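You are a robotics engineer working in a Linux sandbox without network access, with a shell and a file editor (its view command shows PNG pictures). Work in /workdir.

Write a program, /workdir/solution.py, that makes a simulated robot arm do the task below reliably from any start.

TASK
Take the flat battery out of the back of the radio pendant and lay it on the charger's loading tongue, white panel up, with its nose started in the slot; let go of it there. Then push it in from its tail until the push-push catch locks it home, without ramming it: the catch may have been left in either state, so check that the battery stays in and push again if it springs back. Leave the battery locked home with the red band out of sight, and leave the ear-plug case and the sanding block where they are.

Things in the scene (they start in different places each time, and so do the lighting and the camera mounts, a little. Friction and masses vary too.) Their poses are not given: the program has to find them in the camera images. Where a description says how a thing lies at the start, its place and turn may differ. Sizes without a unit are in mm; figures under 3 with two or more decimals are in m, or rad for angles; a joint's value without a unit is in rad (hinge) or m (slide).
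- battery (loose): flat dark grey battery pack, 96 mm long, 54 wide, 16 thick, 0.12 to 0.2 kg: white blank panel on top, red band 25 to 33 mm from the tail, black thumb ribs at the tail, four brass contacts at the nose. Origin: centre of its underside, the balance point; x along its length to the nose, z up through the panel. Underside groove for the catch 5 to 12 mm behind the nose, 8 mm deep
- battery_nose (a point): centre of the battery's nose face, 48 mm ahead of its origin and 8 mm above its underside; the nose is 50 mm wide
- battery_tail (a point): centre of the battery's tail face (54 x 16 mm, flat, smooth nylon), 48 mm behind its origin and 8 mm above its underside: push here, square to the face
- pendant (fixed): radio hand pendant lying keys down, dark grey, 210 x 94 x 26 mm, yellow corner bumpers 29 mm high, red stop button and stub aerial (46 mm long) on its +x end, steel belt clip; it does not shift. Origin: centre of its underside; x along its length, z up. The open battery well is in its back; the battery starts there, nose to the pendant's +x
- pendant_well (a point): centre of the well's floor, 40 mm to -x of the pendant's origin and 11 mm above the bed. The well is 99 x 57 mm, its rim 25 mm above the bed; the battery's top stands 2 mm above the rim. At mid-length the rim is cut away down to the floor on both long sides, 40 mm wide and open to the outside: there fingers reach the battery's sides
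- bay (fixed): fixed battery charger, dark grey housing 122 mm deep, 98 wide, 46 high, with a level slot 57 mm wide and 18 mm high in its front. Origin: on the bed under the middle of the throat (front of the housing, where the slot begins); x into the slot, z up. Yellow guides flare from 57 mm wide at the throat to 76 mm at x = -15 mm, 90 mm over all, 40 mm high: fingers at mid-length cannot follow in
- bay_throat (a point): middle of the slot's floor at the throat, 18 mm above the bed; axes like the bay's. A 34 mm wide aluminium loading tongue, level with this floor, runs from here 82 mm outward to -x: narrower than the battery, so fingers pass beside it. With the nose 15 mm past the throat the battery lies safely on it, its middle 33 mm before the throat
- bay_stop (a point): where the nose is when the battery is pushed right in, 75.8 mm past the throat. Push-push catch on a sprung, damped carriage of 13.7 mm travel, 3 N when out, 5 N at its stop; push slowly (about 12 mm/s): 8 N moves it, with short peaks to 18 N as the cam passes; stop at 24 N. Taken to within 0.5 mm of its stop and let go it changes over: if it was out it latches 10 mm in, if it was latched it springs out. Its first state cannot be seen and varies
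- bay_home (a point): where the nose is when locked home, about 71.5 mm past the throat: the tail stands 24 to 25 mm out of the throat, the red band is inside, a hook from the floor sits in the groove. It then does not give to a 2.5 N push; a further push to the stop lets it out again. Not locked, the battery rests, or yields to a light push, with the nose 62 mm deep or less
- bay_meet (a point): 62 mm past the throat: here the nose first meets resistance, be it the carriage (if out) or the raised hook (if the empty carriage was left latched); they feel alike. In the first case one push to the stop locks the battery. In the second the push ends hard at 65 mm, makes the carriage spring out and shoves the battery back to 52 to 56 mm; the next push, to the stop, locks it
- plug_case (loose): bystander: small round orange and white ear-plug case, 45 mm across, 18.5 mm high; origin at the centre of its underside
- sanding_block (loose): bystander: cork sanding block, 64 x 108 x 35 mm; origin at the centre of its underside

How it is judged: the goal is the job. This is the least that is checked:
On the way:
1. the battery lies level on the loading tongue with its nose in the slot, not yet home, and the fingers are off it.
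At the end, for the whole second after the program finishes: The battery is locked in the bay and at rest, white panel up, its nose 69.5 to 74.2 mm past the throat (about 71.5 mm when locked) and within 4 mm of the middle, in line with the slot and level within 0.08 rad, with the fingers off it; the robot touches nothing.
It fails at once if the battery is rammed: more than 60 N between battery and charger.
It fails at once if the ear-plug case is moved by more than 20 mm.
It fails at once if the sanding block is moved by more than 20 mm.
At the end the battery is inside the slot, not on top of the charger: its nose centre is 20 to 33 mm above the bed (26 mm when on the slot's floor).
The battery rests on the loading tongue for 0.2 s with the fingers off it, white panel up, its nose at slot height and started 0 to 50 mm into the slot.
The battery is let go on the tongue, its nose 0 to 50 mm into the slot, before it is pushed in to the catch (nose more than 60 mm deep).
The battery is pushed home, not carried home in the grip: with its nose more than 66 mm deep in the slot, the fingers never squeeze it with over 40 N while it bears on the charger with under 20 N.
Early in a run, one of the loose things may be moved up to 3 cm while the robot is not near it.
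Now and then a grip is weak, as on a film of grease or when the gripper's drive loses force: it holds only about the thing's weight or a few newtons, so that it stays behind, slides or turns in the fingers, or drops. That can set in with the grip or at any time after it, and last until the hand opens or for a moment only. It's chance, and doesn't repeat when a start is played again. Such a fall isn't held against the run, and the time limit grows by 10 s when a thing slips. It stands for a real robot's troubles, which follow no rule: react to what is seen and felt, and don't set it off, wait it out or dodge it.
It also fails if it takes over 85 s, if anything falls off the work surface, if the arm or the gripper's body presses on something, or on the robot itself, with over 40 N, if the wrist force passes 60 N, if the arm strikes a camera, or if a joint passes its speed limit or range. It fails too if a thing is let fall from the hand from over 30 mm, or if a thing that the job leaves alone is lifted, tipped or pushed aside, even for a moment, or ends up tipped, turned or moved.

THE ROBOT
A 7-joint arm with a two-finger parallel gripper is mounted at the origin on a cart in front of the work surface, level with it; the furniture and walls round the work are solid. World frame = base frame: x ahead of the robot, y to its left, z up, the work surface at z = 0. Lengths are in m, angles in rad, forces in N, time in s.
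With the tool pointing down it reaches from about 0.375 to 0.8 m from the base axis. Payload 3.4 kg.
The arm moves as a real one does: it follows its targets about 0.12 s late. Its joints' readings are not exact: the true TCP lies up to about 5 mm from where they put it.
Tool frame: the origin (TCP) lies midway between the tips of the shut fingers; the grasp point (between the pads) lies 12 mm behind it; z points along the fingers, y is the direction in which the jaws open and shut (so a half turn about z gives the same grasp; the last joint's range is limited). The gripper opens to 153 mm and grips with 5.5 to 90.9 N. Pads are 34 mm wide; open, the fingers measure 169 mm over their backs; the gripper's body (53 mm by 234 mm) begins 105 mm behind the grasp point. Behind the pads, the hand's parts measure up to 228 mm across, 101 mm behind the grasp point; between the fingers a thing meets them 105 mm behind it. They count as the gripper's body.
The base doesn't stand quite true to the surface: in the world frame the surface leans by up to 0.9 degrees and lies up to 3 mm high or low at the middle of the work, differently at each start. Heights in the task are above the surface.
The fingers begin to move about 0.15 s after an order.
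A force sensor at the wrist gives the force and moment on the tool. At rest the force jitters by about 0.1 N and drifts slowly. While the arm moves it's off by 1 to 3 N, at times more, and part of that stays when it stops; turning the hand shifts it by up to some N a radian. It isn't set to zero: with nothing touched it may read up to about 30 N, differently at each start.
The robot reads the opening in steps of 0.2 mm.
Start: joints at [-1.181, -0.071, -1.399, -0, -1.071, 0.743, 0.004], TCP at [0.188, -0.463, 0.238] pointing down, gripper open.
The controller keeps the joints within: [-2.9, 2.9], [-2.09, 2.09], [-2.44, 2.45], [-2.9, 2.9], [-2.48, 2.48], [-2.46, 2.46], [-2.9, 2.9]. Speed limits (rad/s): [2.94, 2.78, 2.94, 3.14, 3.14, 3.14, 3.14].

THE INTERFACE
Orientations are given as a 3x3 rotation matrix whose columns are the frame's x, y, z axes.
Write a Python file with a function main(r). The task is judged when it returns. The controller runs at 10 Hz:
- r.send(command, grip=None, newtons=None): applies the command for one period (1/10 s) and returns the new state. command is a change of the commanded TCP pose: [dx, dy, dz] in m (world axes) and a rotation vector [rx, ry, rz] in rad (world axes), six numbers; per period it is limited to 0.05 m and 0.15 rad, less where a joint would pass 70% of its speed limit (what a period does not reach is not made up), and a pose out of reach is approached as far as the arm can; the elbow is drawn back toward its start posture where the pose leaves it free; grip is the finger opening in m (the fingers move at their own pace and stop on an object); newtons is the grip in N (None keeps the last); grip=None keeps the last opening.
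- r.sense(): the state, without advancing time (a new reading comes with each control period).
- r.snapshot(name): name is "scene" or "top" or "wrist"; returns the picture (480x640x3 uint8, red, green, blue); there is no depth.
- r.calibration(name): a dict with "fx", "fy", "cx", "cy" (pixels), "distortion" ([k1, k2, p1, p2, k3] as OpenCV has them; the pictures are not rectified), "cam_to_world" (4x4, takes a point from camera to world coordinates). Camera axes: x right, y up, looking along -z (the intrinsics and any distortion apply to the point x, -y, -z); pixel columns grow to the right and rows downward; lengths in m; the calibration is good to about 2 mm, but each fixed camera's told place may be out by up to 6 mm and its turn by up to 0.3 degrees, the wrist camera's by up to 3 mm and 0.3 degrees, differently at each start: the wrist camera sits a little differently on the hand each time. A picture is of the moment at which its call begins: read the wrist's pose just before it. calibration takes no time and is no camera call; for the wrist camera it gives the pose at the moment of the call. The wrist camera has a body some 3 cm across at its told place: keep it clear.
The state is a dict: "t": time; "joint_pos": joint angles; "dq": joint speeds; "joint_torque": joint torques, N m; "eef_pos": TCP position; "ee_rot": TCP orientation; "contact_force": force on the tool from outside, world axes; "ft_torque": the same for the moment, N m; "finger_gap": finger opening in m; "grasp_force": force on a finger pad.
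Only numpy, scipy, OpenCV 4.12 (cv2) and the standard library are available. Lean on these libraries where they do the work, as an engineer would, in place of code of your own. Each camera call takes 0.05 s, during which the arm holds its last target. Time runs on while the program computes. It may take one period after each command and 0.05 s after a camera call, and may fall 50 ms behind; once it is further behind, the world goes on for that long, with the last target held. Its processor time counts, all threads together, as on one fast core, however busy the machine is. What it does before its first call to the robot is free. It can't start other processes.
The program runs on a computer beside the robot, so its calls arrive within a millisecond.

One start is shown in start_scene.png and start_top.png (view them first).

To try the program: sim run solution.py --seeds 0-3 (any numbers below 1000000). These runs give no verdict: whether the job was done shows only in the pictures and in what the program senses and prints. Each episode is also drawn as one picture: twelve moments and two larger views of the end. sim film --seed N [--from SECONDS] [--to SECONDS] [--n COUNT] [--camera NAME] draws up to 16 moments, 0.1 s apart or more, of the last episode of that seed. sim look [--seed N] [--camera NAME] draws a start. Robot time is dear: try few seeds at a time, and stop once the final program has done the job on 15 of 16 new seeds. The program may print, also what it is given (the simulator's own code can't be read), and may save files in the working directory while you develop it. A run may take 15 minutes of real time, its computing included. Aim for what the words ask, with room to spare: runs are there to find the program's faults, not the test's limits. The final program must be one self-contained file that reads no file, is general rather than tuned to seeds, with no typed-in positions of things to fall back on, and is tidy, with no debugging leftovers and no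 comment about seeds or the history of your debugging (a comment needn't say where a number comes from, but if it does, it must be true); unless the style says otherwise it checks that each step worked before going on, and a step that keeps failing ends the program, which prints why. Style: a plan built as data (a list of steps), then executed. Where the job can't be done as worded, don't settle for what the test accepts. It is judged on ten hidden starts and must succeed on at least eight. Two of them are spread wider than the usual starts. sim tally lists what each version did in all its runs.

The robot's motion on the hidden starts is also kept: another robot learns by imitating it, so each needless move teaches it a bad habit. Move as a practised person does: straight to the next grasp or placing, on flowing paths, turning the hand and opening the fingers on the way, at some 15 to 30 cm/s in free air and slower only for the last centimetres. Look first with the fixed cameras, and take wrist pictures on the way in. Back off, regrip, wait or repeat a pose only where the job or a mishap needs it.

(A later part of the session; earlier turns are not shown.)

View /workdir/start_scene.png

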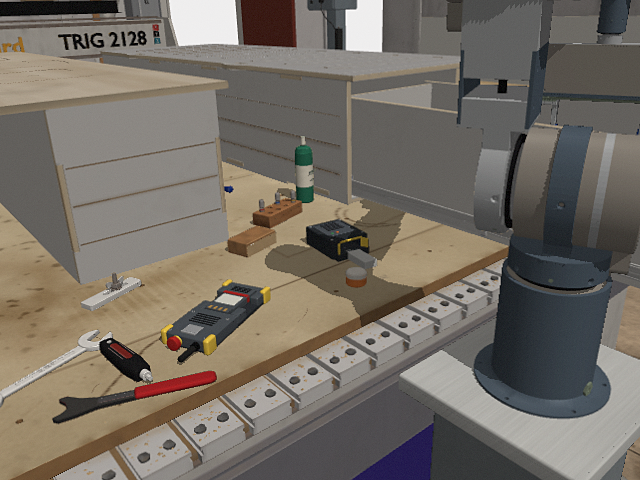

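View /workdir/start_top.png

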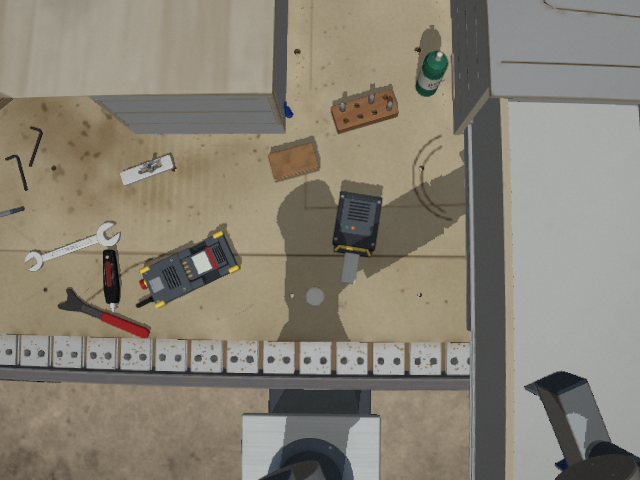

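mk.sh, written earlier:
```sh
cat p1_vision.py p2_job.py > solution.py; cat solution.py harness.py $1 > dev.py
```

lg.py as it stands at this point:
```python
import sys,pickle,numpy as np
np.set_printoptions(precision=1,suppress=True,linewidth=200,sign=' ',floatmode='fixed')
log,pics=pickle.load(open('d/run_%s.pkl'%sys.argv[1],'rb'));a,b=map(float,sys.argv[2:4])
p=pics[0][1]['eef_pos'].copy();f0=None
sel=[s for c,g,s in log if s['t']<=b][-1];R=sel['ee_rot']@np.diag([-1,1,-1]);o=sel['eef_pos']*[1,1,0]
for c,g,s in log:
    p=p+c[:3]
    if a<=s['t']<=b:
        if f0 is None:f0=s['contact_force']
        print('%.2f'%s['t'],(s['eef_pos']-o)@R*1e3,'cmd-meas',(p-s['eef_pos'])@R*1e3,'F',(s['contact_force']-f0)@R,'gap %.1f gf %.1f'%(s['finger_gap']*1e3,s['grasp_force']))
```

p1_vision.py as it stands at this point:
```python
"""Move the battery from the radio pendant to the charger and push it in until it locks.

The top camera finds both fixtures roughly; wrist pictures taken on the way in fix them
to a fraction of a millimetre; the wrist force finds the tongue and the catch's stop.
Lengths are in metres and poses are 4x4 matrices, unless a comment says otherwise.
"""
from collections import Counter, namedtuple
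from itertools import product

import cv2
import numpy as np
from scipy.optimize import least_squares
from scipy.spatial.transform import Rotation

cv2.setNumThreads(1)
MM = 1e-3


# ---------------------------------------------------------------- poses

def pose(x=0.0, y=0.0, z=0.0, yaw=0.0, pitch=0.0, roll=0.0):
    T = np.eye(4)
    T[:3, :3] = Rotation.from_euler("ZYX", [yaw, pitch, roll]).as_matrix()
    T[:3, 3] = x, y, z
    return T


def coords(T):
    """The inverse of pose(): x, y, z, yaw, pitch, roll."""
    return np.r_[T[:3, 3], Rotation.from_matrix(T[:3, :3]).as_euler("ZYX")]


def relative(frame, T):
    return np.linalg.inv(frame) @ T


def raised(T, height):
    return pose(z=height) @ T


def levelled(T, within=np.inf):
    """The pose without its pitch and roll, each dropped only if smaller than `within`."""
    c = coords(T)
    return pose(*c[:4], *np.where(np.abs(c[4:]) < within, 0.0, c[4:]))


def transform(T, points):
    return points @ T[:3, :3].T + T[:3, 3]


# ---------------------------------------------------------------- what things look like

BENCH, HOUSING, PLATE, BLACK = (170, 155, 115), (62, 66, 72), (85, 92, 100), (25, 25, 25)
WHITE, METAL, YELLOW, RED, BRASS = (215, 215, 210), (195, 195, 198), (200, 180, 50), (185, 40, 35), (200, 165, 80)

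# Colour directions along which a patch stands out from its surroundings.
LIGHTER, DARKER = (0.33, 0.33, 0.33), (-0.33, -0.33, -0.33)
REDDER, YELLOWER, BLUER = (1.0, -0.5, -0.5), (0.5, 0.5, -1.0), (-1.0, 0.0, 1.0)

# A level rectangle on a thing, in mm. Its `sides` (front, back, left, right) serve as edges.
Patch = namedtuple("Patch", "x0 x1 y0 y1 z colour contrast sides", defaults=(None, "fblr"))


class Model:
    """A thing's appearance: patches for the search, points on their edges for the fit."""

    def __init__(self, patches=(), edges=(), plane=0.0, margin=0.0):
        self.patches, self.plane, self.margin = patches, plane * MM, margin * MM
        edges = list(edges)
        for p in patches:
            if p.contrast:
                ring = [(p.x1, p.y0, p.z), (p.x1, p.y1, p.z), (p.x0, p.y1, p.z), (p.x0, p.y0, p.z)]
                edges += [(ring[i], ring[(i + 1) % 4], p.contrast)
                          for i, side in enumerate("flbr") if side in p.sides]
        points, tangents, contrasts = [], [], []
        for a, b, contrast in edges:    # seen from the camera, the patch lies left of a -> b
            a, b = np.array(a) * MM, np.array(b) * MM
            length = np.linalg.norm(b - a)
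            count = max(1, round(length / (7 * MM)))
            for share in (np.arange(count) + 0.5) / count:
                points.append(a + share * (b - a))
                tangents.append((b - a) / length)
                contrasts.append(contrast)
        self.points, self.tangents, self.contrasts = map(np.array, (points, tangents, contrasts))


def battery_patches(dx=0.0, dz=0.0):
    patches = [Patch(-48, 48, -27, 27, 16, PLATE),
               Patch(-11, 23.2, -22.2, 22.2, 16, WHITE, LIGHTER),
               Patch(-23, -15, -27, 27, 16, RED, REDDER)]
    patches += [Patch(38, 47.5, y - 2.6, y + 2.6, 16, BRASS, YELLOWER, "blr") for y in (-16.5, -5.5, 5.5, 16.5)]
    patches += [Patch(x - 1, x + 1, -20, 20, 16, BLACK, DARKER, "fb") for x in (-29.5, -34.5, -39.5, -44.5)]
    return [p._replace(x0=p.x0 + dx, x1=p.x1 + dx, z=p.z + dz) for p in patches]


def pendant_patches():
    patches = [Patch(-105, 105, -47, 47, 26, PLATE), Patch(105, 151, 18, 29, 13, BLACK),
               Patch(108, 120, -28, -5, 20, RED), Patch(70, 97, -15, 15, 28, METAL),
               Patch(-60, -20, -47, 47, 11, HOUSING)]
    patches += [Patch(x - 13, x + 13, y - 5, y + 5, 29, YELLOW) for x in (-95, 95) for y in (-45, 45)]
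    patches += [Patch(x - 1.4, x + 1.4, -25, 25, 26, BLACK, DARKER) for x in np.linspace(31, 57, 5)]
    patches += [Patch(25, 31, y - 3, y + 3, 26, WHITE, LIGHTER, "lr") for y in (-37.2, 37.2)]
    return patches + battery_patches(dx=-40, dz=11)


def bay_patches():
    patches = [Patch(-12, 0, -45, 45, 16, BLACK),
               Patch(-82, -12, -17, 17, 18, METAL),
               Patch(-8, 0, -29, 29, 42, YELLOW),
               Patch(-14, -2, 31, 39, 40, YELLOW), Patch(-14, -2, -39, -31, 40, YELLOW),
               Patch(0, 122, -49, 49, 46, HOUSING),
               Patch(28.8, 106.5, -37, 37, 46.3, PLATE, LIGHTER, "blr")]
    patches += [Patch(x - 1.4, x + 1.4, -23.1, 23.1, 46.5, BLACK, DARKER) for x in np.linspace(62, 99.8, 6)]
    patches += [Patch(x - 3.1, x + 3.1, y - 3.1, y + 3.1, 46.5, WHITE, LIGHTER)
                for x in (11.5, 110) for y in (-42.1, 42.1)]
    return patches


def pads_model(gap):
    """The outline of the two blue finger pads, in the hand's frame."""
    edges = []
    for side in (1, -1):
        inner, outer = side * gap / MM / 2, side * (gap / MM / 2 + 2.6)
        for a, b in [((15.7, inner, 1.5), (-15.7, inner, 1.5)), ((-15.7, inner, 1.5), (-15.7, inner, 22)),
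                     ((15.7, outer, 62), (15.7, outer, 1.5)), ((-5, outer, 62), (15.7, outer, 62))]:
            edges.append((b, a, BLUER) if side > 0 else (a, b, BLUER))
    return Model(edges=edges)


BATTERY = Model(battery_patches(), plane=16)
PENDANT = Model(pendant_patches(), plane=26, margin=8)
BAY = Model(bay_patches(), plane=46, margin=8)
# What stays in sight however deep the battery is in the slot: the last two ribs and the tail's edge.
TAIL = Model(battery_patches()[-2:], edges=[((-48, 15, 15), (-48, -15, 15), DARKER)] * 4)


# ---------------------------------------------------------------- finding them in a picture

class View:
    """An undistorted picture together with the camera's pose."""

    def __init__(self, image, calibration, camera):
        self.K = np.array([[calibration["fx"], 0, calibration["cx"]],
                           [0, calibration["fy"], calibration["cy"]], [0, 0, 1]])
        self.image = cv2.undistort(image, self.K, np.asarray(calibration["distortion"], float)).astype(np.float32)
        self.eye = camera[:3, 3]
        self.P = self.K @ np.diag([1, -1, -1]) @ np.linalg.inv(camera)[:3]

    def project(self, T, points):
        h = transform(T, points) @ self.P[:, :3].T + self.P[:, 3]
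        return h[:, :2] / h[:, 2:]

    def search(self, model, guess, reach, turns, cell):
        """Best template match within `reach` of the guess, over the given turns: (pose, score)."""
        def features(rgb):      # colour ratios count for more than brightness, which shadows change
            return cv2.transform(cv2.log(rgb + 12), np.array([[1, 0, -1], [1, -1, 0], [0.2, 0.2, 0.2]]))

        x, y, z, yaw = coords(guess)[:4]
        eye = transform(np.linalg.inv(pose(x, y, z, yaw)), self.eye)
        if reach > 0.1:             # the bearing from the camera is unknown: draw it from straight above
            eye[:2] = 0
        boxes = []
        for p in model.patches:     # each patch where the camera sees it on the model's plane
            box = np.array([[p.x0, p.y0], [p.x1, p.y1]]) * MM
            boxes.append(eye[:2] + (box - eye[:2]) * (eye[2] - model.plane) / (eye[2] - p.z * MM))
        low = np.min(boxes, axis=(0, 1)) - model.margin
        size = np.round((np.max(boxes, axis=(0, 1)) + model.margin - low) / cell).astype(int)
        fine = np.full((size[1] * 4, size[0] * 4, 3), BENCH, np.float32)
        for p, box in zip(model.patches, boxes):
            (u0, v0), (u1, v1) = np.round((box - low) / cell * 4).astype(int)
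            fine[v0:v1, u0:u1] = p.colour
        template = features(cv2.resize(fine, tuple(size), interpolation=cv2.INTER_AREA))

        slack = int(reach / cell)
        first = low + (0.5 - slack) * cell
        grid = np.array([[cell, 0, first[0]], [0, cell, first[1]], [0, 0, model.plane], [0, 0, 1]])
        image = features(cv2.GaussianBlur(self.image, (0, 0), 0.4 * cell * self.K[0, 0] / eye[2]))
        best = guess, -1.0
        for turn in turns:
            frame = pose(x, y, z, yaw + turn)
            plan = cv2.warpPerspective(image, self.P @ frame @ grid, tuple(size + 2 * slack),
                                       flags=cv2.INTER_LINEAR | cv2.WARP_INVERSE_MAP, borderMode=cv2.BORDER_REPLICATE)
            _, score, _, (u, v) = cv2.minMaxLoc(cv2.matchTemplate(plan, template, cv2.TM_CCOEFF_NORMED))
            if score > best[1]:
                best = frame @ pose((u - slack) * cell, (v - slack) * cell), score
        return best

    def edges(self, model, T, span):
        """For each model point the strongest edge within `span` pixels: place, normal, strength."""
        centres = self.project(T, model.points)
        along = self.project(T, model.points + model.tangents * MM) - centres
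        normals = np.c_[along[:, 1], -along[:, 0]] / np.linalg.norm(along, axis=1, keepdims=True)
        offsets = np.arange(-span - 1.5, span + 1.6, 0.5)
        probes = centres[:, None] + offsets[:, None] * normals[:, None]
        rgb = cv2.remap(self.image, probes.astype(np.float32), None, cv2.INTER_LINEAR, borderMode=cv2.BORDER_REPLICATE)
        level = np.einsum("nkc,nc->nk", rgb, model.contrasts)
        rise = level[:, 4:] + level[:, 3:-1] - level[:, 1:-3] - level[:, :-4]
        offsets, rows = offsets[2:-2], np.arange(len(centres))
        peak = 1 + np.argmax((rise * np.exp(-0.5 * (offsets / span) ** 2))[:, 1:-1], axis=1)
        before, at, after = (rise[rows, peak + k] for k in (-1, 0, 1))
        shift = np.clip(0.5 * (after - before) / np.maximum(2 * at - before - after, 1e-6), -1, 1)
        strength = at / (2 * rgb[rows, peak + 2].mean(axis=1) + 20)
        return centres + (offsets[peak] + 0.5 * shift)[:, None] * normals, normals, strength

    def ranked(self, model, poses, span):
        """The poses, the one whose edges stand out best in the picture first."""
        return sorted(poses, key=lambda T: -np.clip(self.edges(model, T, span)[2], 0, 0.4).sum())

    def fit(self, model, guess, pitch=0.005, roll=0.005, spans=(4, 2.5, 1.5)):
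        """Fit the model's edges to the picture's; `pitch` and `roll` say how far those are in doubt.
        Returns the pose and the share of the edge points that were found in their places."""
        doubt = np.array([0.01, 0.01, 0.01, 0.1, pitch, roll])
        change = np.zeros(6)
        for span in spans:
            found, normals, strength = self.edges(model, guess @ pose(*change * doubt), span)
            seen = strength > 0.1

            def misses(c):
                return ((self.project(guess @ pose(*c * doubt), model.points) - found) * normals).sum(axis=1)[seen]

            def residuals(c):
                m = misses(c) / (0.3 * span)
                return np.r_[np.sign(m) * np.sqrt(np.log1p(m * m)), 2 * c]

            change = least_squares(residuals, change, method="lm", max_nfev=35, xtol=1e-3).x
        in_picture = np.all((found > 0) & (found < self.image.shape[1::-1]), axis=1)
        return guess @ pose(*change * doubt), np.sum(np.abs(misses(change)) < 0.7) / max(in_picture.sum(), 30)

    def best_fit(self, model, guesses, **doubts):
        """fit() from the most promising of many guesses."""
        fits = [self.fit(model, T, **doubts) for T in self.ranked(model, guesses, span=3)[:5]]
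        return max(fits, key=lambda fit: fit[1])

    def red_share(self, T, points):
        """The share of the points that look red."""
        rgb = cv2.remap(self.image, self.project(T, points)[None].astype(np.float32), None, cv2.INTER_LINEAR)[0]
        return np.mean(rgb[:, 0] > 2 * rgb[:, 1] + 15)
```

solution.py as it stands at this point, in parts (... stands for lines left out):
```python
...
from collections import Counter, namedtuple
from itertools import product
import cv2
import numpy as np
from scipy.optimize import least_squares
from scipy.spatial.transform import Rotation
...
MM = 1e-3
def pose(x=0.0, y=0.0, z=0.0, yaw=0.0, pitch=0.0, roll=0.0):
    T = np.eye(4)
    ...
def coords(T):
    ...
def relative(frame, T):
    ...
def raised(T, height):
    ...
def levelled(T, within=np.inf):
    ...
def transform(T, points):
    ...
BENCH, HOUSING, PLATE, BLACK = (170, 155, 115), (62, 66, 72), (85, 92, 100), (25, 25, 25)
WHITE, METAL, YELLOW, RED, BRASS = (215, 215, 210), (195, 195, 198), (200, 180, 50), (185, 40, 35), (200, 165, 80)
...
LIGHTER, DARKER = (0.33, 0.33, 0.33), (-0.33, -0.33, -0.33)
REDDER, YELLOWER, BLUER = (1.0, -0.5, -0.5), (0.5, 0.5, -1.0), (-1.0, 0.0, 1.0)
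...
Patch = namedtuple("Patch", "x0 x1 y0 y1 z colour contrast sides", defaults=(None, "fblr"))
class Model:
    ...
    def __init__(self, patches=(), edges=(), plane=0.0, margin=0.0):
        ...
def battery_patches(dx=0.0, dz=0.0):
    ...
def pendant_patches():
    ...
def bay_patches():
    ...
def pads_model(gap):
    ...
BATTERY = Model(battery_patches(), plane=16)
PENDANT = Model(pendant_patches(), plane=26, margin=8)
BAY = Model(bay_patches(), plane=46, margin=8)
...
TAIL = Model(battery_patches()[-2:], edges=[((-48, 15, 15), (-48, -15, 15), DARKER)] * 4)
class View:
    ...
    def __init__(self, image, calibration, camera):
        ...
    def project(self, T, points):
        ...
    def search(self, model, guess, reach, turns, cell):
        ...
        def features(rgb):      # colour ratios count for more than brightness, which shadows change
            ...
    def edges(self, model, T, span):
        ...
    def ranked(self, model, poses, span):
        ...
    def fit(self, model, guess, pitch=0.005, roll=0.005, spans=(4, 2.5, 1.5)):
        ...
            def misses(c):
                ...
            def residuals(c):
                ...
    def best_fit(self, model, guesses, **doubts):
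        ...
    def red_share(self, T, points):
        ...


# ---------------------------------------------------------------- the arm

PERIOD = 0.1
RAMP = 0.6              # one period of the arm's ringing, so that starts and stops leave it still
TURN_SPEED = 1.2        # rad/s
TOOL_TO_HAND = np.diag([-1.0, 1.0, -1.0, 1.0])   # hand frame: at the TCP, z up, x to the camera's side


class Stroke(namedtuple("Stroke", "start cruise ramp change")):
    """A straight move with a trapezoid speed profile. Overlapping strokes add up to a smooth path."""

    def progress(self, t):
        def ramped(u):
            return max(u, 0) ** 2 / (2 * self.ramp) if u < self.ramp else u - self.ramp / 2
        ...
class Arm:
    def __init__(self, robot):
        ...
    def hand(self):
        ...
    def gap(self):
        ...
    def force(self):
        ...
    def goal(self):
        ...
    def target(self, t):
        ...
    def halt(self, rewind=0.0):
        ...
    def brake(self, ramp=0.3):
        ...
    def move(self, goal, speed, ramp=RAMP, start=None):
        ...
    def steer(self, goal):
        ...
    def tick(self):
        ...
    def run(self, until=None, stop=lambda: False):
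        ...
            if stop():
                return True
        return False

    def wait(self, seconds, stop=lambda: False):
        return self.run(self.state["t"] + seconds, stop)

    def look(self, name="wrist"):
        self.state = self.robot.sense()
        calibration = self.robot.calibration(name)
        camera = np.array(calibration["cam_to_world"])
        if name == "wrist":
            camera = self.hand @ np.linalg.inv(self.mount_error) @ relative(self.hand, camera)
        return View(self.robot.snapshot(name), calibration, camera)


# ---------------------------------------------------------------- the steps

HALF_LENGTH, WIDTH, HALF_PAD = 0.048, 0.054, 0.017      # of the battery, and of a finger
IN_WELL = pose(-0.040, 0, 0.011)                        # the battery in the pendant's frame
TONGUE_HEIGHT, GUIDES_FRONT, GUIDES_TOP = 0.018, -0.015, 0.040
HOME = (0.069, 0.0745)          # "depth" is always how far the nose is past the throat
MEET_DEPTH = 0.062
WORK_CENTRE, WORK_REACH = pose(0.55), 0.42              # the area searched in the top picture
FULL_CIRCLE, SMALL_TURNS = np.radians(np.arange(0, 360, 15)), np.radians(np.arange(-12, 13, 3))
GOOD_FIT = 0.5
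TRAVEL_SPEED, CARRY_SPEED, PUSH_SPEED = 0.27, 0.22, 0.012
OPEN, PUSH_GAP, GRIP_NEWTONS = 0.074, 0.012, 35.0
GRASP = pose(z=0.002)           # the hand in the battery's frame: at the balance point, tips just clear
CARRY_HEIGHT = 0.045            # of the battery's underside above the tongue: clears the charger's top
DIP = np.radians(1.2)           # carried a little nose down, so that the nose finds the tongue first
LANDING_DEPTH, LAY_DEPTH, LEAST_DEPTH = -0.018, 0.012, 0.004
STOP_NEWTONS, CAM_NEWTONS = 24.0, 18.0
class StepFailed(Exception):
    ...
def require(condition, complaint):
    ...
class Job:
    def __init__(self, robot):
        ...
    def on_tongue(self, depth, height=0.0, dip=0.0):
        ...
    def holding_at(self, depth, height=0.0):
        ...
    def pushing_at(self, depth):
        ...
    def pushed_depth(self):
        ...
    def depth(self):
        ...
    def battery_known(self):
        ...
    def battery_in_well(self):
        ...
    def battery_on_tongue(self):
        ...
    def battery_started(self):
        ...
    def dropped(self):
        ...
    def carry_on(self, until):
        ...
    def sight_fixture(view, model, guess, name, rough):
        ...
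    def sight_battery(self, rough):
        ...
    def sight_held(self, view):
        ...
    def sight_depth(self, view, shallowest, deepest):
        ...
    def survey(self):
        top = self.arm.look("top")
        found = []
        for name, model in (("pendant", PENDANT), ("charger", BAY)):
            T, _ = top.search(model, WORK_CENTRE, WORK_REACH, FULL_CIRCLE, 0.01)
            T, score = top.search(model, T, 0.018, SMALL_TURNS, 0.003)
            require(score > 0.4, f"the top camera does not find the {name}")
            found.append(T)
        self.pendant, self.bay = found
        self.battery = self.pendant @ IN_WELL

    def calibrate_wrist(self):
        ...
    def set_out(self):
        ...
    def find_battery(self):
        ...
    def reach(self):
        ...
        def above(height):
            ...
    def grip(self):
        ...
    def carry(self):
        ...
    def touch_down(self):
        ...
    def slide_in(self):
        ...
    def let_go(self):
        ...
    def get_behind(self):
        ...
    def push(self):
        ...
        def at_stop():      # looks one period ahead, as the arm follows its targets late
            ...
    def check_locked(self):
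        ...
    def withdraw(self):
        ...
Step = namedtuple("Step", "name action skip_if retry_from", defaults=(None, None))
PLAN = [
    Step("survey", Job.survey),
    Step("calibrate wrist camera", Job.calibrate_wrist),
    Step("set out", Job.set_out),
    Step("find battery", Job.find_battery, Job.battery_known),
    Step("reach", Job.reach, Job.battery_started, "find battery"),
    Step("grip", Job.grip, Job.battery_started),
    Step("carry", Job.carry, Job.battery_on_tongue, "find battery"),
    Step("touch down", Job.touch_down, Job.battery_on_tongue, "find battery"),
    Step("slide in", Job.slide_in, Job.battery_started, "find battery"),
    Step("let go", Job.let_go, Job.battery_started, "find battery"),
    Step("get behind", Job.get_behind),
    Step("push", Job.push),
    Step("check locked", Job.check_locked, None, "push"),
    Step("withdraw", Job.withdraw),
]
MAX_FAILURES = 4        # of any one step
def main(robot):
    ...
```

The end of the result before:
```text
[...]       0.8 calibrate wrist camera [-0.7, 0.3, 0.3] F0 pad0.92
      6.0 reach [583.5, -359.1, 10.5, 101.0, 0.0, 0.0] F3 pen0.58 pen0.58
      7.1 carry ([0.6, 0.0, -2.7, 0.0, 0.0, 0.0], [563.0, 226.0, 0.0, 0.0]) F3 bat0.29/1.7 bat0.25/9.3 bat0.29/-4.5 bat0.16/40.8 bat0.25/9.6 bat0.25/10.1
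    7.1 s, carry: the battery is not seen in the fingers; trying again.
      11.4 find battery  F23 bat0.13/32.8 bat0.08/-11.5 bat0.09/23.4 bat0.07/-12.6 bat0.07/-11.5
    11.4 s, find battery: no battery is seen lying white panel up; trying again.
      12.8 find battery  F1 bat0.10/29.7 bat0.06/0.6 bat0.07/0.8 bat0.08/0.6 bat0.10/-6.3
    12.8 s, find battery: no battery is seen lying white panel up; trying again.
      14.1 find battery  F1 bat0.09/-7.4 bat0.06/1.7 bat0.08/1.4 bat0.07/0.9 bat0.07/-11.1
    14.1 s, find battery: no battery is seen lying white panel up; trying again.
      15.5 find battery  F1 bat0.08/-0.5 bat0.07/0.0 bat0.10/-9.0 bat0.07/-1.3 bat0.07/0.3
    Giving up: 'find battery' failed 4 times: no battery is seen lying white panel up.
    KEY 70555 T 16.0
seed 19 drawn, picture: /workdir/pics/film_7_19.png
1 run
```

```bash
cd /workdir; cat > pv.py <<'E'
import sys,pickle,numpy as np,cv2
log,pics=pickle.load(open('d/run_%s.pkl'%sys.argv[1],'rb'))
ims=[]
for n,s,c,im in pics:
    if n=='wrist' and s['t']>1 and (len(sys.argv)<3 or float(sys.argv[2])<=s['t']<=float(sys.argv[3])):
        a=im[:370,:,::-1].copy();cv2.putText(a,'%.1f'%s['t'],(5,25),0,.8,(255,0,255),2);ims.append(a)
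ims=ims[:12]
while len(ims)%3:ims.append(ims[0]*0)
cv2.imwrite('m.png',np.vstack([np.hstack(ims[i:i+3]) for i in range(0,len(ims),3)]))
E
python3 pv.py 89895; cp m.png m2.png; python3 pv.py 70555
```

View /workdir/m.png

View /workdir/m2.png

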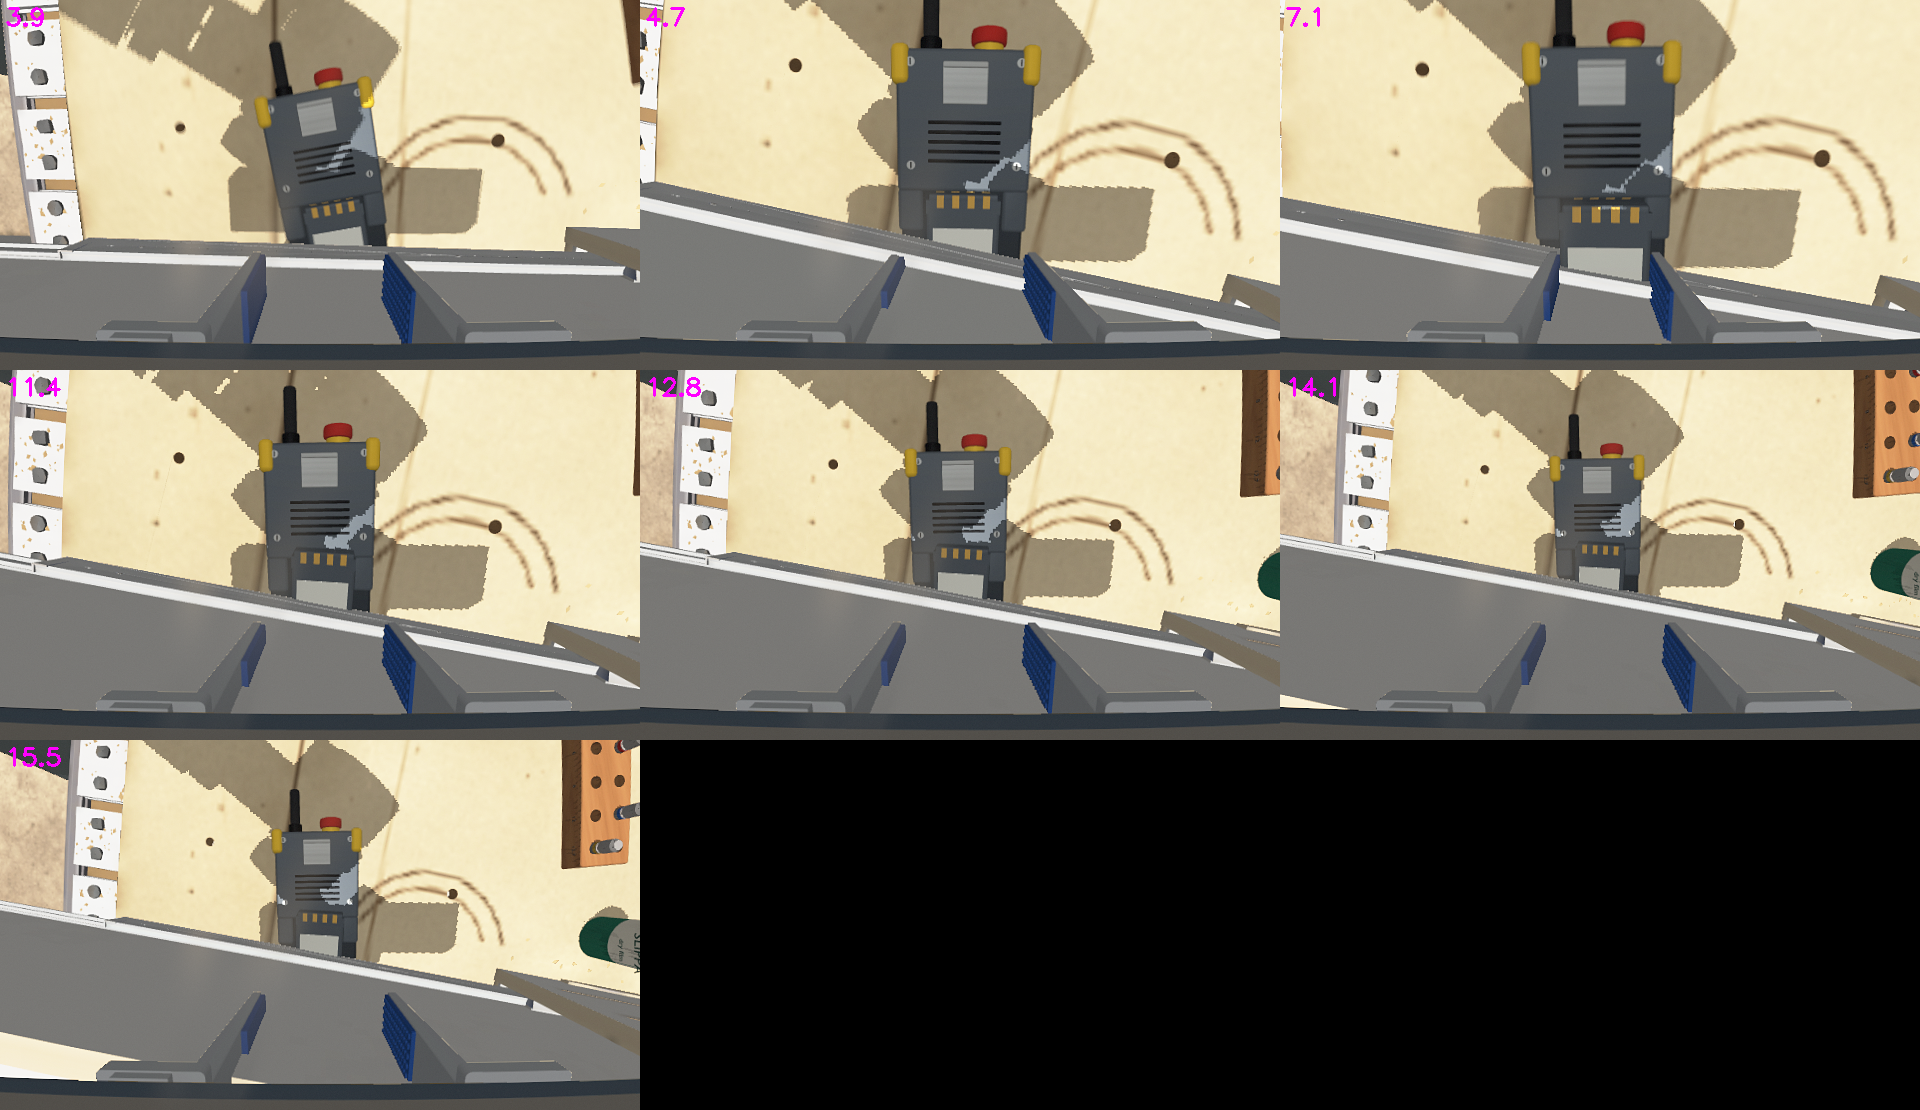

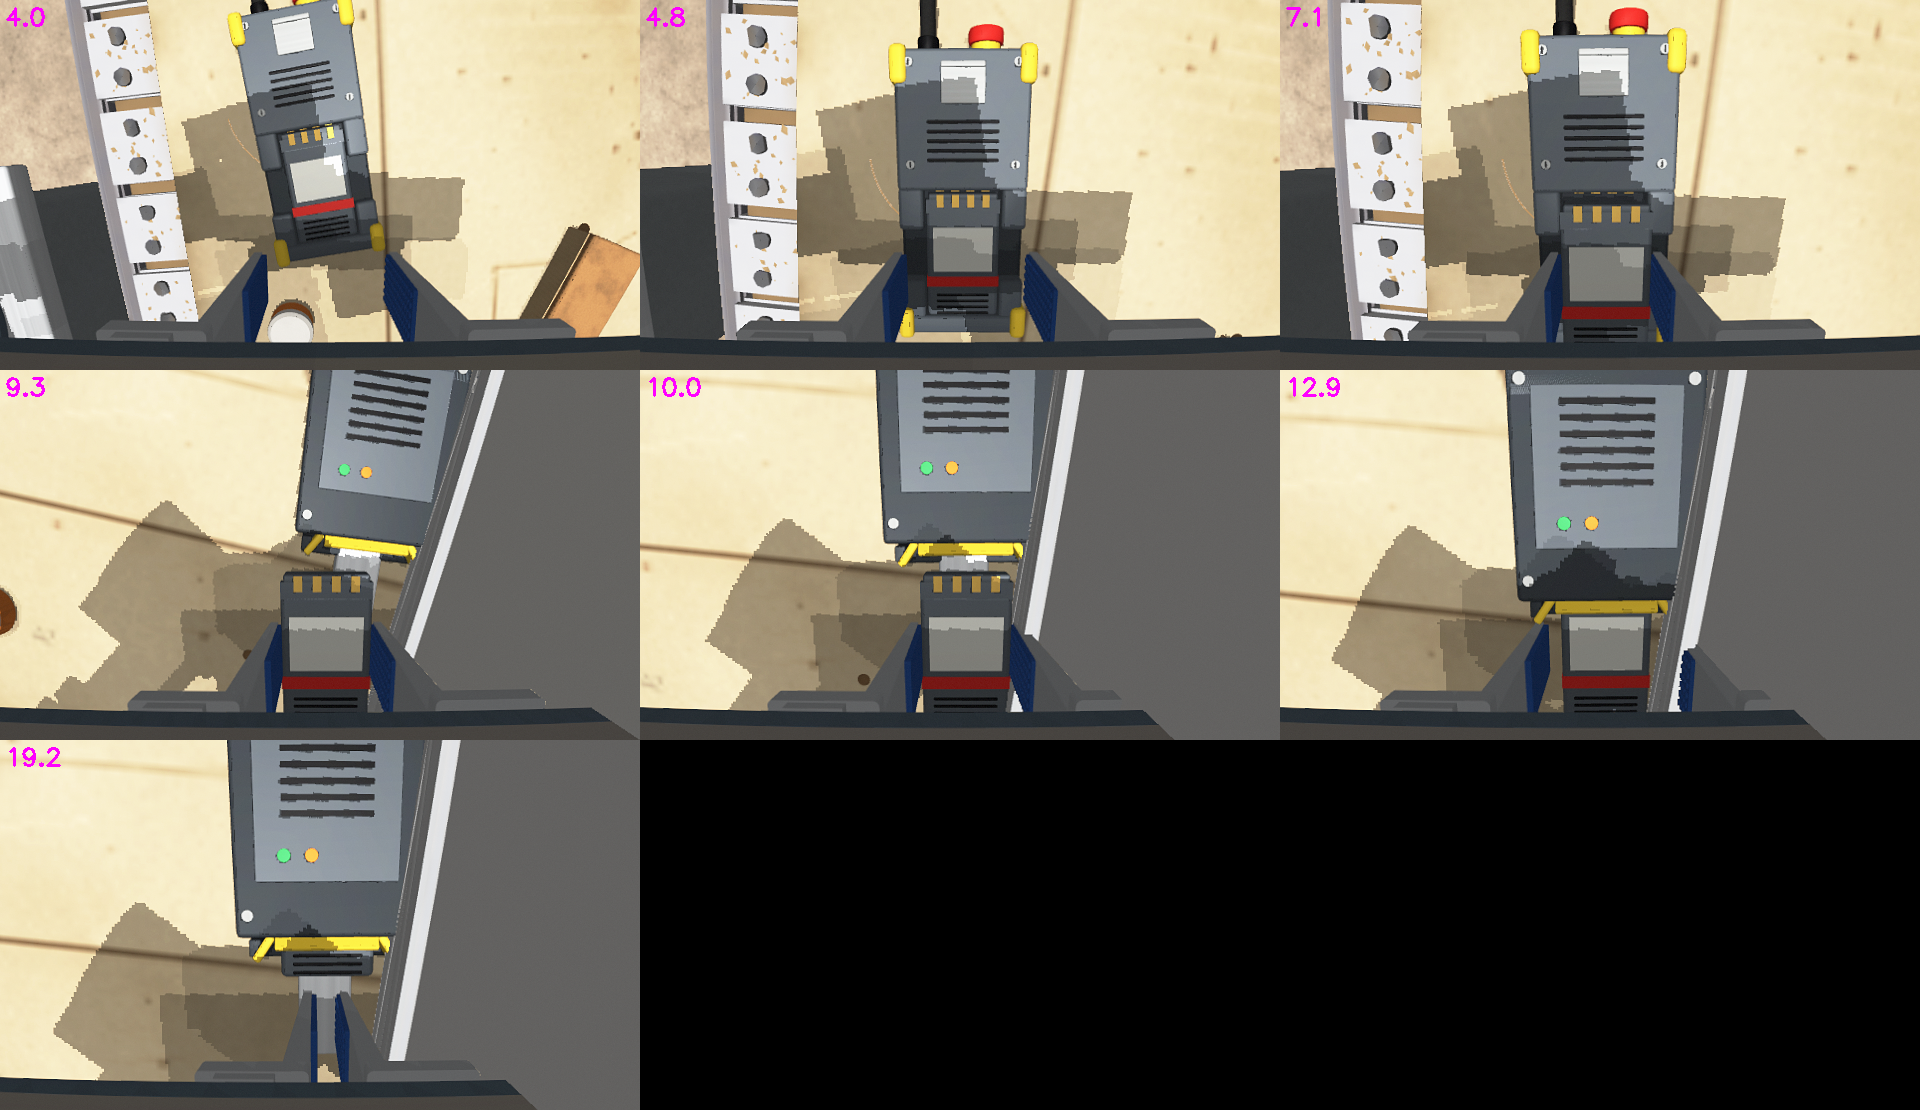

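```bash
cd /workdir; cat > x_touch.py <<'E'
def _touch(j):
    arm=j.arm; arm.wait(0.3); f=arm.force
    arm.move(raised(arm.goal,-0.01),0.003,ramp=0.2)
    arm.run(stop=lambda:(arm.force-f)[2]>2.5); arm.halt(rewind=0.15); arm.wait(0.4)
    print('FLOOR',_fm(relative(j.battery,arm.hand)),np.round(arm.force-f,1)); arm.look()
    j.truth=arm.hand[2,3]; print('TRUTH',j.truth)
PLAN.insert(5,Step('floor',_touch,None,None))
E
sh mk.sh x_touch.py; sim run dev.py --seeds 2-5
```

```text
seed 2: ran (23.2 s, 0.75 s of it while the program computed)
  peaks (forces smoothed over 0.04 s; joint_speed as a share of its limit): {'wrist_N': 25.15, 'joint_speed': 0.21}
  printed:
      0.0 survey ([466.3, 122.4, 0.0, 84.0], [579.6, -287.5, 0.0, -15.0]) F0 
      0.8 calibrate wrist camera [-2.3, -1.8, -0.1] F0 pad0.92
      6.2 reach [454.7, 84.5, 13.0, 82.2, 0.0, 0.0] F3 pen0.96 pen0.95
    FLOOR [-0.4, -0.2, 0.6, -0.0, -0.1, -0.0] [-1.9 -0.2  5.7]
    TRUTH 0.01359934204377048
      8.2 grip  F6 
      11.4 carry ([-1.0, 0.0, -2.4, 0.0, 0.0, 0.0], [575.9, -287.6, -3.3, -17.0]) F6 bat0.78/0.8 bay0.89 bat0.81/2.2 bay0.96 bat0.81/2.2
      12.8 touch down [0.4, -0.3, -0.5] F6 
      13.9 slide in  F7 
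      14.2 let go [11.2, -0.4, 0.1, 0.1, 1.9, 0.5] F1 bat0.69/1.9 bat0.69/1.9 bat0.69/2.0 bat0.69/1.9 bat0.69/1.9
      20.7 push reached 76.6 F25 
      20.7 check locked  F0 
    The battery is locked home, its nose 71.0 mm past the throat.
    KEY 97930 T 21.9
seed 3: ran (23.78 s, 1.23 s of it while the program computed)
  peaks (forces smoothed over 0.04 s; joint_speed as a share of its limit): {'wrist_N': 25.73, 'joint_speed': 0.19}
  printed:
      0.0 survey ([632.7, 91.2, 0.0, 63.0], [553.0, -227.0, 0.0, 0.0]) F0 
      1.3 calibrate wrist camera [-0.0, -1.2, 1.6] F0 pad0.97
      6.8 reach [611.9, 64.9, 12.2, 61.2, 0.0, 0.0] F2 pen0.98 pen0.99
    FLOOR [-0.3, -0.3, 0.7, -0.0, -0.1, -0.0] [-0.9 -0.1  5.4]
    TRUTH 0.012887323444844058
      8.8 grip  F6 
      11.9 carry ([-1.0, 0.0, -2.4, 0.0, 0.0, 0.0], [552.3, -221.1, -2.6, 0.2]) F5 bat0.75/1.2 bay0.81 bat0.76/2.5 bay0.80 bat0.76/2.5
      13.3 touch down [0.4, -0.5, -1.2] F8 
      14.5 slide in  F4 
      14.8 let go [11.4, -0.4, -1.4, -0.1, 1.3, 0.3] F4 bat0.63/1.3 bat0.63/1.4 bat0.63/1.3 bat0.63/1.4 bat0.63/1.3
      21.3 push reached 76.6 F26 
      21.3 check locked  F0 
    The battery is locked home, its nose 70.5 mm past the throat.
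    KEY 81989 T 22.4
seed 4: ran (26.93 s, 1.43 s of it while the program computed)
  peaks (forces smoothed over 0.04 s; joint_speed as a share of its limit): {'wrist_N': 25.84, 'joint_speed': 0.47}
  printed:
      0.0 survey ([563.0, -189.7, 0.0, 96.0], [477.4, 154.0, 0.0, -9.0]) F0 
      0.8 calibrate wrist camera [0.6, -1.2, -1.9] F0 pad0.95
      6.0 reach [575.9, -227.7, 17.0, 96.3, 0.0, 0.0] F4 pen0.98 pen0.99
    FLOOR [-0.4, 0.0, -0.1, -0.0, -0.1, 0.0] [-0.4  0.5  6.6]
    TRUTH 0.016924644616107952
      8.2 grip  F12 
      12.1 carry ([-1.8, 0.0, -2.4, 0.0, 0.0, 0.0], [481.2, 155.8, 1.6, -8.4]) F10 bat0.64/1.2 bat0.64/0.8 bat0.65/1.8 bat0.64/1.5 bat0.64/1.5 bat0.64/0.6 bay0.92 bat0.66/0.8 bat0.65/0.2 bat0.66/0.8 bat0.66/1.1 bat0.66/0.4 bat0.63/-0.1 bay0.90 bat0.66/2.5 bat0.64/2.1 bat0.66/2.7 bat0.65/2.9 bat0.64/2.2 bat0.63/1.9
      13.4 touch down [0.4, -0.1, 0.9] F9 
      14.6 slide in  F9 
      14.9 let go [10.6, -0.4, 1.3, 0.1, 1.8, 0.2] F1 bat0.56/1.8 bat0.56/1.8 bat0.56/1.9 bat0.56/1.8 bat0.56/1.8
      20.6 push reached 67.1 F26 
      20.6 check locked  F0 
    20.6 s, check locked: the battery sprang back to 53 mm; trying again.
      24.4 push reached 76.6 F25 
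      24.4 check locked  F0 
    The battery is locked home, its nose 70.5 mm past the throat.
    KEY 12807 T 25.6
seed 5: ran (25.95 s, 1.15 s of it while the program computed)
  peaks (forces smoothed over 0.04 s; joint_speed as a share of its limit): {'wrist_N': 24.22, 'joint_speed': 0.29}
  printed:
      0.0 survey ([594.3, -167.4, 0.0, 51.0], [490.6, 240.6, 0.0, -9.0]) F0 
      0.6 calibrate wrist camera [2.1, -2.0, -0.8] F0 pad0.92
      5.5 reach [572.1, -197.8, 9.1, 50.0, 0.0, 0.0] F3 pen0.98 pen0.98
    FLOOR [-0.1, -0.6, 1.8, -0.0, -0.1, -0.0] [0.  0.2 7.5]
    TRUTH 0.010945166051488006
      7.2 grip  F14 
      11.4 carry ([-0.4, 0.0, -2.8, 0.0, 0.0, 0.0], [489.0, 245.9, 1.9, -8.0]) F9 bat0.70/-0.0 bay0.98 bat0.68/1.5 bat0.67/1.6 bat0.67/1.4 bat0.66/1.0 bat0.69/2.1 bat0.67/1.4 bay1.03 bat0.67/1.5 bat0.67/1.6 bat0.68/1.4 bat0.66/1.1 bat0.67/1.3 bat0.69/2.1
      12.8 touch down [0.2, -0.3, -0.2] F5 
      14.1 slide in  F8 
      14.3 let go [12.4, -0.5, 1.0, 0.3, 1.2, 0.5] F1 bat0.57/1.2 bat0.57/1.3 bat0.57/1.2 bat0.57/1.3 bat0.56/1.3
      19.8 push reached 66.5 F24 
      19.8 check locked  F0 
    19.8 s, check locked: the battery sprang back to 53 mm; trying again.
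      23.4 push reached 77.2 F25 
      23.4 check locked  F0 
    The battery is locked home, its nose 70.5 mm past the throat.
    KEY 41668 T 24.6
seed 2 drawn, picture: /workdir/pics/film_11_2.png
seed 3 drawn, picture: /workdir/pics/film_11_3.png
seed 4 drawn, picture: /workdir/pics/film_11_4.png
seed 5 drawn, picture: /workdir/pics/film_11_5.png
4 run
```

```bash
cd /workdir; python3 - <<'E'
s=open('p1_vision.py').read()
s=s.replace("""np.linalg.inv(camera)[:3]

""","""np.linalg.inv(camera)[:3]
        self.clear_size = list(image.shape[1::-1])      # columns and rows that show the scene

""",1)
s=s.replace("""        strength = at / (2 * rgb[rows, peak + 2].mean(axis=1) + 20)
""","""        in_sight = np.all((centres > 2) & (centres < np.subtract(self.clear_size, 2)), axis=1)
        strength = np.where(in_sight, at / (2 * rgb[rows, peak + 2].mean(axis=1) + 20), np.nan)
""")
s=s.replace("-np.clip(self.edges(model, T, span)[2], 0, 0.4).sum())","-np.nansum(np.clip(self.edges(model, T, span)[2], 0, 0.4)))")
s=s.replace("""        in_picture = np.all((found > 0) & (found < self.image.shape[1::-1]), axis=1)
""","").replace("max(in_picture.sum(), 30)","max(np.isfinite(strength).sum(), 30)")
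s=s.replace("place, normal, strength.\"\"\"","place, normal and\n        strength, which is NaN for points out of sight.\"\"\"")
open('p1_vision.py','w').write(s)
s=open('p2_job.py').read()
a=s.index('    def look(self');b=s.index('# ---------------------------------------------------------------- the steps')
s=s[:a]+'''    def look(self):
        """A wrist picture, with the camera's mounting error taken out and the gripper's body masked."""
        self.state = self.robot.sense()
        calibration = self.robot.calibration("wrist")
        camera = self.hand @ np.linalg.inv(self.mount_error) @ relative(self.hand, calibration["cam_to_world"])
        view = View(self.robot.snapshot("wrist"), calibration, camera)
        view.clear_size[1] = view.project(self.hand, BODY_EDGE)[0, 1]
        return view


'''+s[b:]
s=s.replace('''top = self.arm.look("top")''','''robot = self.arm.robot
        calibration = robot.calibration("top")
        top = View(robot.snapshot("top"), calibration, np.array(calibration["cam_to_world"]))''')
s=s.replace("x to the camera's side\n","x to the camera's side\nBODY_EDGE = np.array([[0.0275, 0, 0.117]])       # the gripper's body hides the wrist picture below this\n")
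open('p2_job.py','w').write(s)
E
sh mk.sh; cat > off.py <<'E'
from solution import *
import pickle
np.set_printoptions(precision=2,suppress=True,linewidth=200)
fm=lambda T:coords(T)*[1e3,1e3,1e3,57.3,57.3,57.3]
class Fake:
    def sense(s):return s.p[1]
    def calibration(s,n):return s.p[2]
    def snapshot(s,n):return s.p[3]
def views(key):
    log,pics=pickle.load(open('d/run_%s.pkl'%key,'rb'));f=Fake();f.p=pics[1];j=Job(f);j.calibrate_wrist();out=[]
    for p in pics[2:]:
        if p[0]=='wrist': f.p=p;v=j.arm.look();out.append((p[1],j.arm.hand,v))
    return out
E
cat > cal.py <<'E'
from off import *
R=[]
for key in (97930,81989,12807,41668):
    V=views(key);print(key,V[0][2].clear_size)
    for k in (2,3,4,5):
        s,H,v=V[k]
        T,q=v.fit(BATTERY,H,pitch=.1);T0,q0=v.fit(BATTERY,H,pitch=1e-5)
        print('  %.1f'%s['t'],fm(relative(H,T)),q,fm(relative(H,T0))[:3],q0)
        if k in(2,):
            c=coords(relative(H,T0));G=H@pose(c[0],c[1],0,c[3])
            f,n,st=v.edges(BATTERY,G,2);m=((f-v.project(G,BATTERY.points))*n).sum(1)/1.75
            R.append(np.where(st>.1,m,np.nan))
R=np.array(R);key=[(round(p[0]*1e3,1),'x',t[1]>0) if abs(t[1])>.5 else (round(p[1]*1e3,1),'y',t[0]<0) for p,t in zip(BATTERY.points,BATTERY.tangents)]
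for k in dict.fromkeys(key):
    i=[a==k for a in key];print(k,-np.nanmedian(R[:,i],1)*(1 if k[2] else -1))
cv2.imwrite('m.png',cv2.resize(V[3][2].image[170:370,220:420,::-1],None,fx=5,fy=5,interpolation=cv2.INTER_CUBIC))
E
python3 cal.py 2>/dev/null
```

View /workdir/m.png

```text
97930 [640, np.float64(330.8953702632783)]
  7.8 [-0.26 -0.05 -1.85  0.21 -0.28 -0.  ] 1.0 [-0.41 -0.07 -2.06] 1.0
  9.0 [-0.69  0.13 -2.32  0.02  0.27  0.02] 1.0 [-0.54  0.15 -2.1 ] 1.0
  10.7 [-0.74  0.04 -2.42  0.1   0.2   0.  ] 0.9807692307692307 [-0.65  0.04 -2.32] 0.9807692307692307
  11.4 [-0.74  0.06 -2.25  0.09  0.41 -0.  ] 0.9615384615384616 [-0.52  0.08 -1.94] 0.9615384615384616
81989 [640, np.float64(326.47148610084975)]
  8.4 [-0.28 -0.12 -2.39 -0.17 -0.21 -0.01] 0.9807692307692307 [-0.39 -0.13 -2.55] 0.9807692307692307
  9.6 [-0.56  0.1  -2.34 -0.14 -0.09 -0.01] 0.9807692307692307 [-0.6   0.1  -2.39] 0.9807692307692307
  11.1 [-0.58  0.07 -2.25 -0.16  0.18 -0.02] 0.9807692307692307 [-0.49  0.08 -2.12] 1.0
  11.9 [-0.56  0.09 -2.21 -0.16  0.14 -0.01] 0.9807692307692307 [-0.49  0.09 -2.12] 0.9807692307692307
12807 [640, np.float64(318.71881541495037)]
  7.9 [-0.62 -0.2  -2.26 -0.26  0.5   0.03] 0.9772727272727273 [-0.37 -0.18 -1.93] 1.0
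  8.9 [-1.38  0.   -2.15  0.05  0.65  0.01] 1.0 [-1.07  0.02 -1.76] 1.0
  11.0 [-1.49 -0.04 -2.1   0.04  0.62  0.01] 0.9772727272727273 [-1.21 -0.03 -1.76] 0.9772727272727273
  12.1 [-1.5  -0.06 -2.08  0.09  0.75  0.  ] 0.9772727272727273 [-1.18 -0.04 -1.7 ] 0.9772727272727273
41668 [640, np.float64(315.83063617109406)]
  6.8 [-0.01  0.18 -2.63  0.07 -0.54  0.01] 0.9772727272727273 [-0.24  0.18 -2.9 ] 0.9772727272727273
  8.0 [ 0.18  0.02 -2.27  0.02 -0.21  0.  ] 1.0 [ 0.09  0.01 -2.37] 1.0
  10.2 [ 0.13 -0.05 -2.3   0.09 -0.13  0.01] 0.9772727272727273 [ 0.07 -0.05 -2.39] 0.9772727272727273
  11.4 [ 0.07 -0.07 -2.34  0.09  0.01  0.01] 1.0 [ 0.08 -0.07 -2.33] 1.0
(np.float64(23.2), 'x', np.True_) [0.53 0.61 0.6  0.56]
(np.float64(22.2), 'y', np.True_) [-0.27 -0.25 -0.24 -0.3 ]
(np.float64(-11.0), 'x', np.False_) [0.7  1.08 0.73 1.14]
(np.float64(-22.2), 'y', np.False_) [0.39 0.46 0.48 0.57]
(np.float64(-15.0), 'x', np.True_) [0.98 1.2  0.74 1.14]
(np.float64(27.0), 'y', np.True_) [0.18 0.15 0.26 0.31]
(np.float64(-23.0), 'x', np.False_) [0.89 1.04  nan  nan]
(np.float64(-27.0), 'y', np.False_) [-0.04 -0.03 -0.02  0.07]
(np.float64(-13.9), 'y', np.True_) [0.1  0.12 0.13 0.07]
(np.float64(38.0), 'x', np.False_) [0.42 0.52 0.35 0.65]
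(np.float64(-19.1), 'y', np.False_) [0.24 0.19 0.24 0.25]
(np.float64(-2.9), 'y', np.True_) [-0.02  0.13 -0.04 -0.06]
(np.float64(-8.1), 'y', np.False_) [0.04 0.28 0.08 0.25]
(np.float64(8.1), 'y', np.True_) [ 0.11  0.11 -0.18  0.01]
(np.float64(2.9), 'y', np.False_) [0.19 0.04 0.03 0.16]
(np.float64(19.1), 'y', np.True_) [-0.02  0.02 -0.02 -0.09]
(np.float64(13.9), 'y', np.False_) [0.06 0.06 0.06 0.02]
(np.float64(-28.5), 'x', np.True_) [nan nan nan nan]
(np.float64(-30.5), 'x', np.False_) [nan nan nan nan]
(np.float64(-33.5), 'x', np.True_) [nan nan nan nan]
(np.float64(-35.5), 'x', np.False_) [nan nan nan nan]
(np.float64(-38.5), 'x', np.True_) [nan nan nan nan]
(np.float64(-40.5), 'x', np.False_) [nan nan nan nan]
(np.float64(-43.5), 'x', np.True_) [nan nan nan nan]
(np.float64(-45.5), 'x', np.False_) [nan nan nan nan]
```

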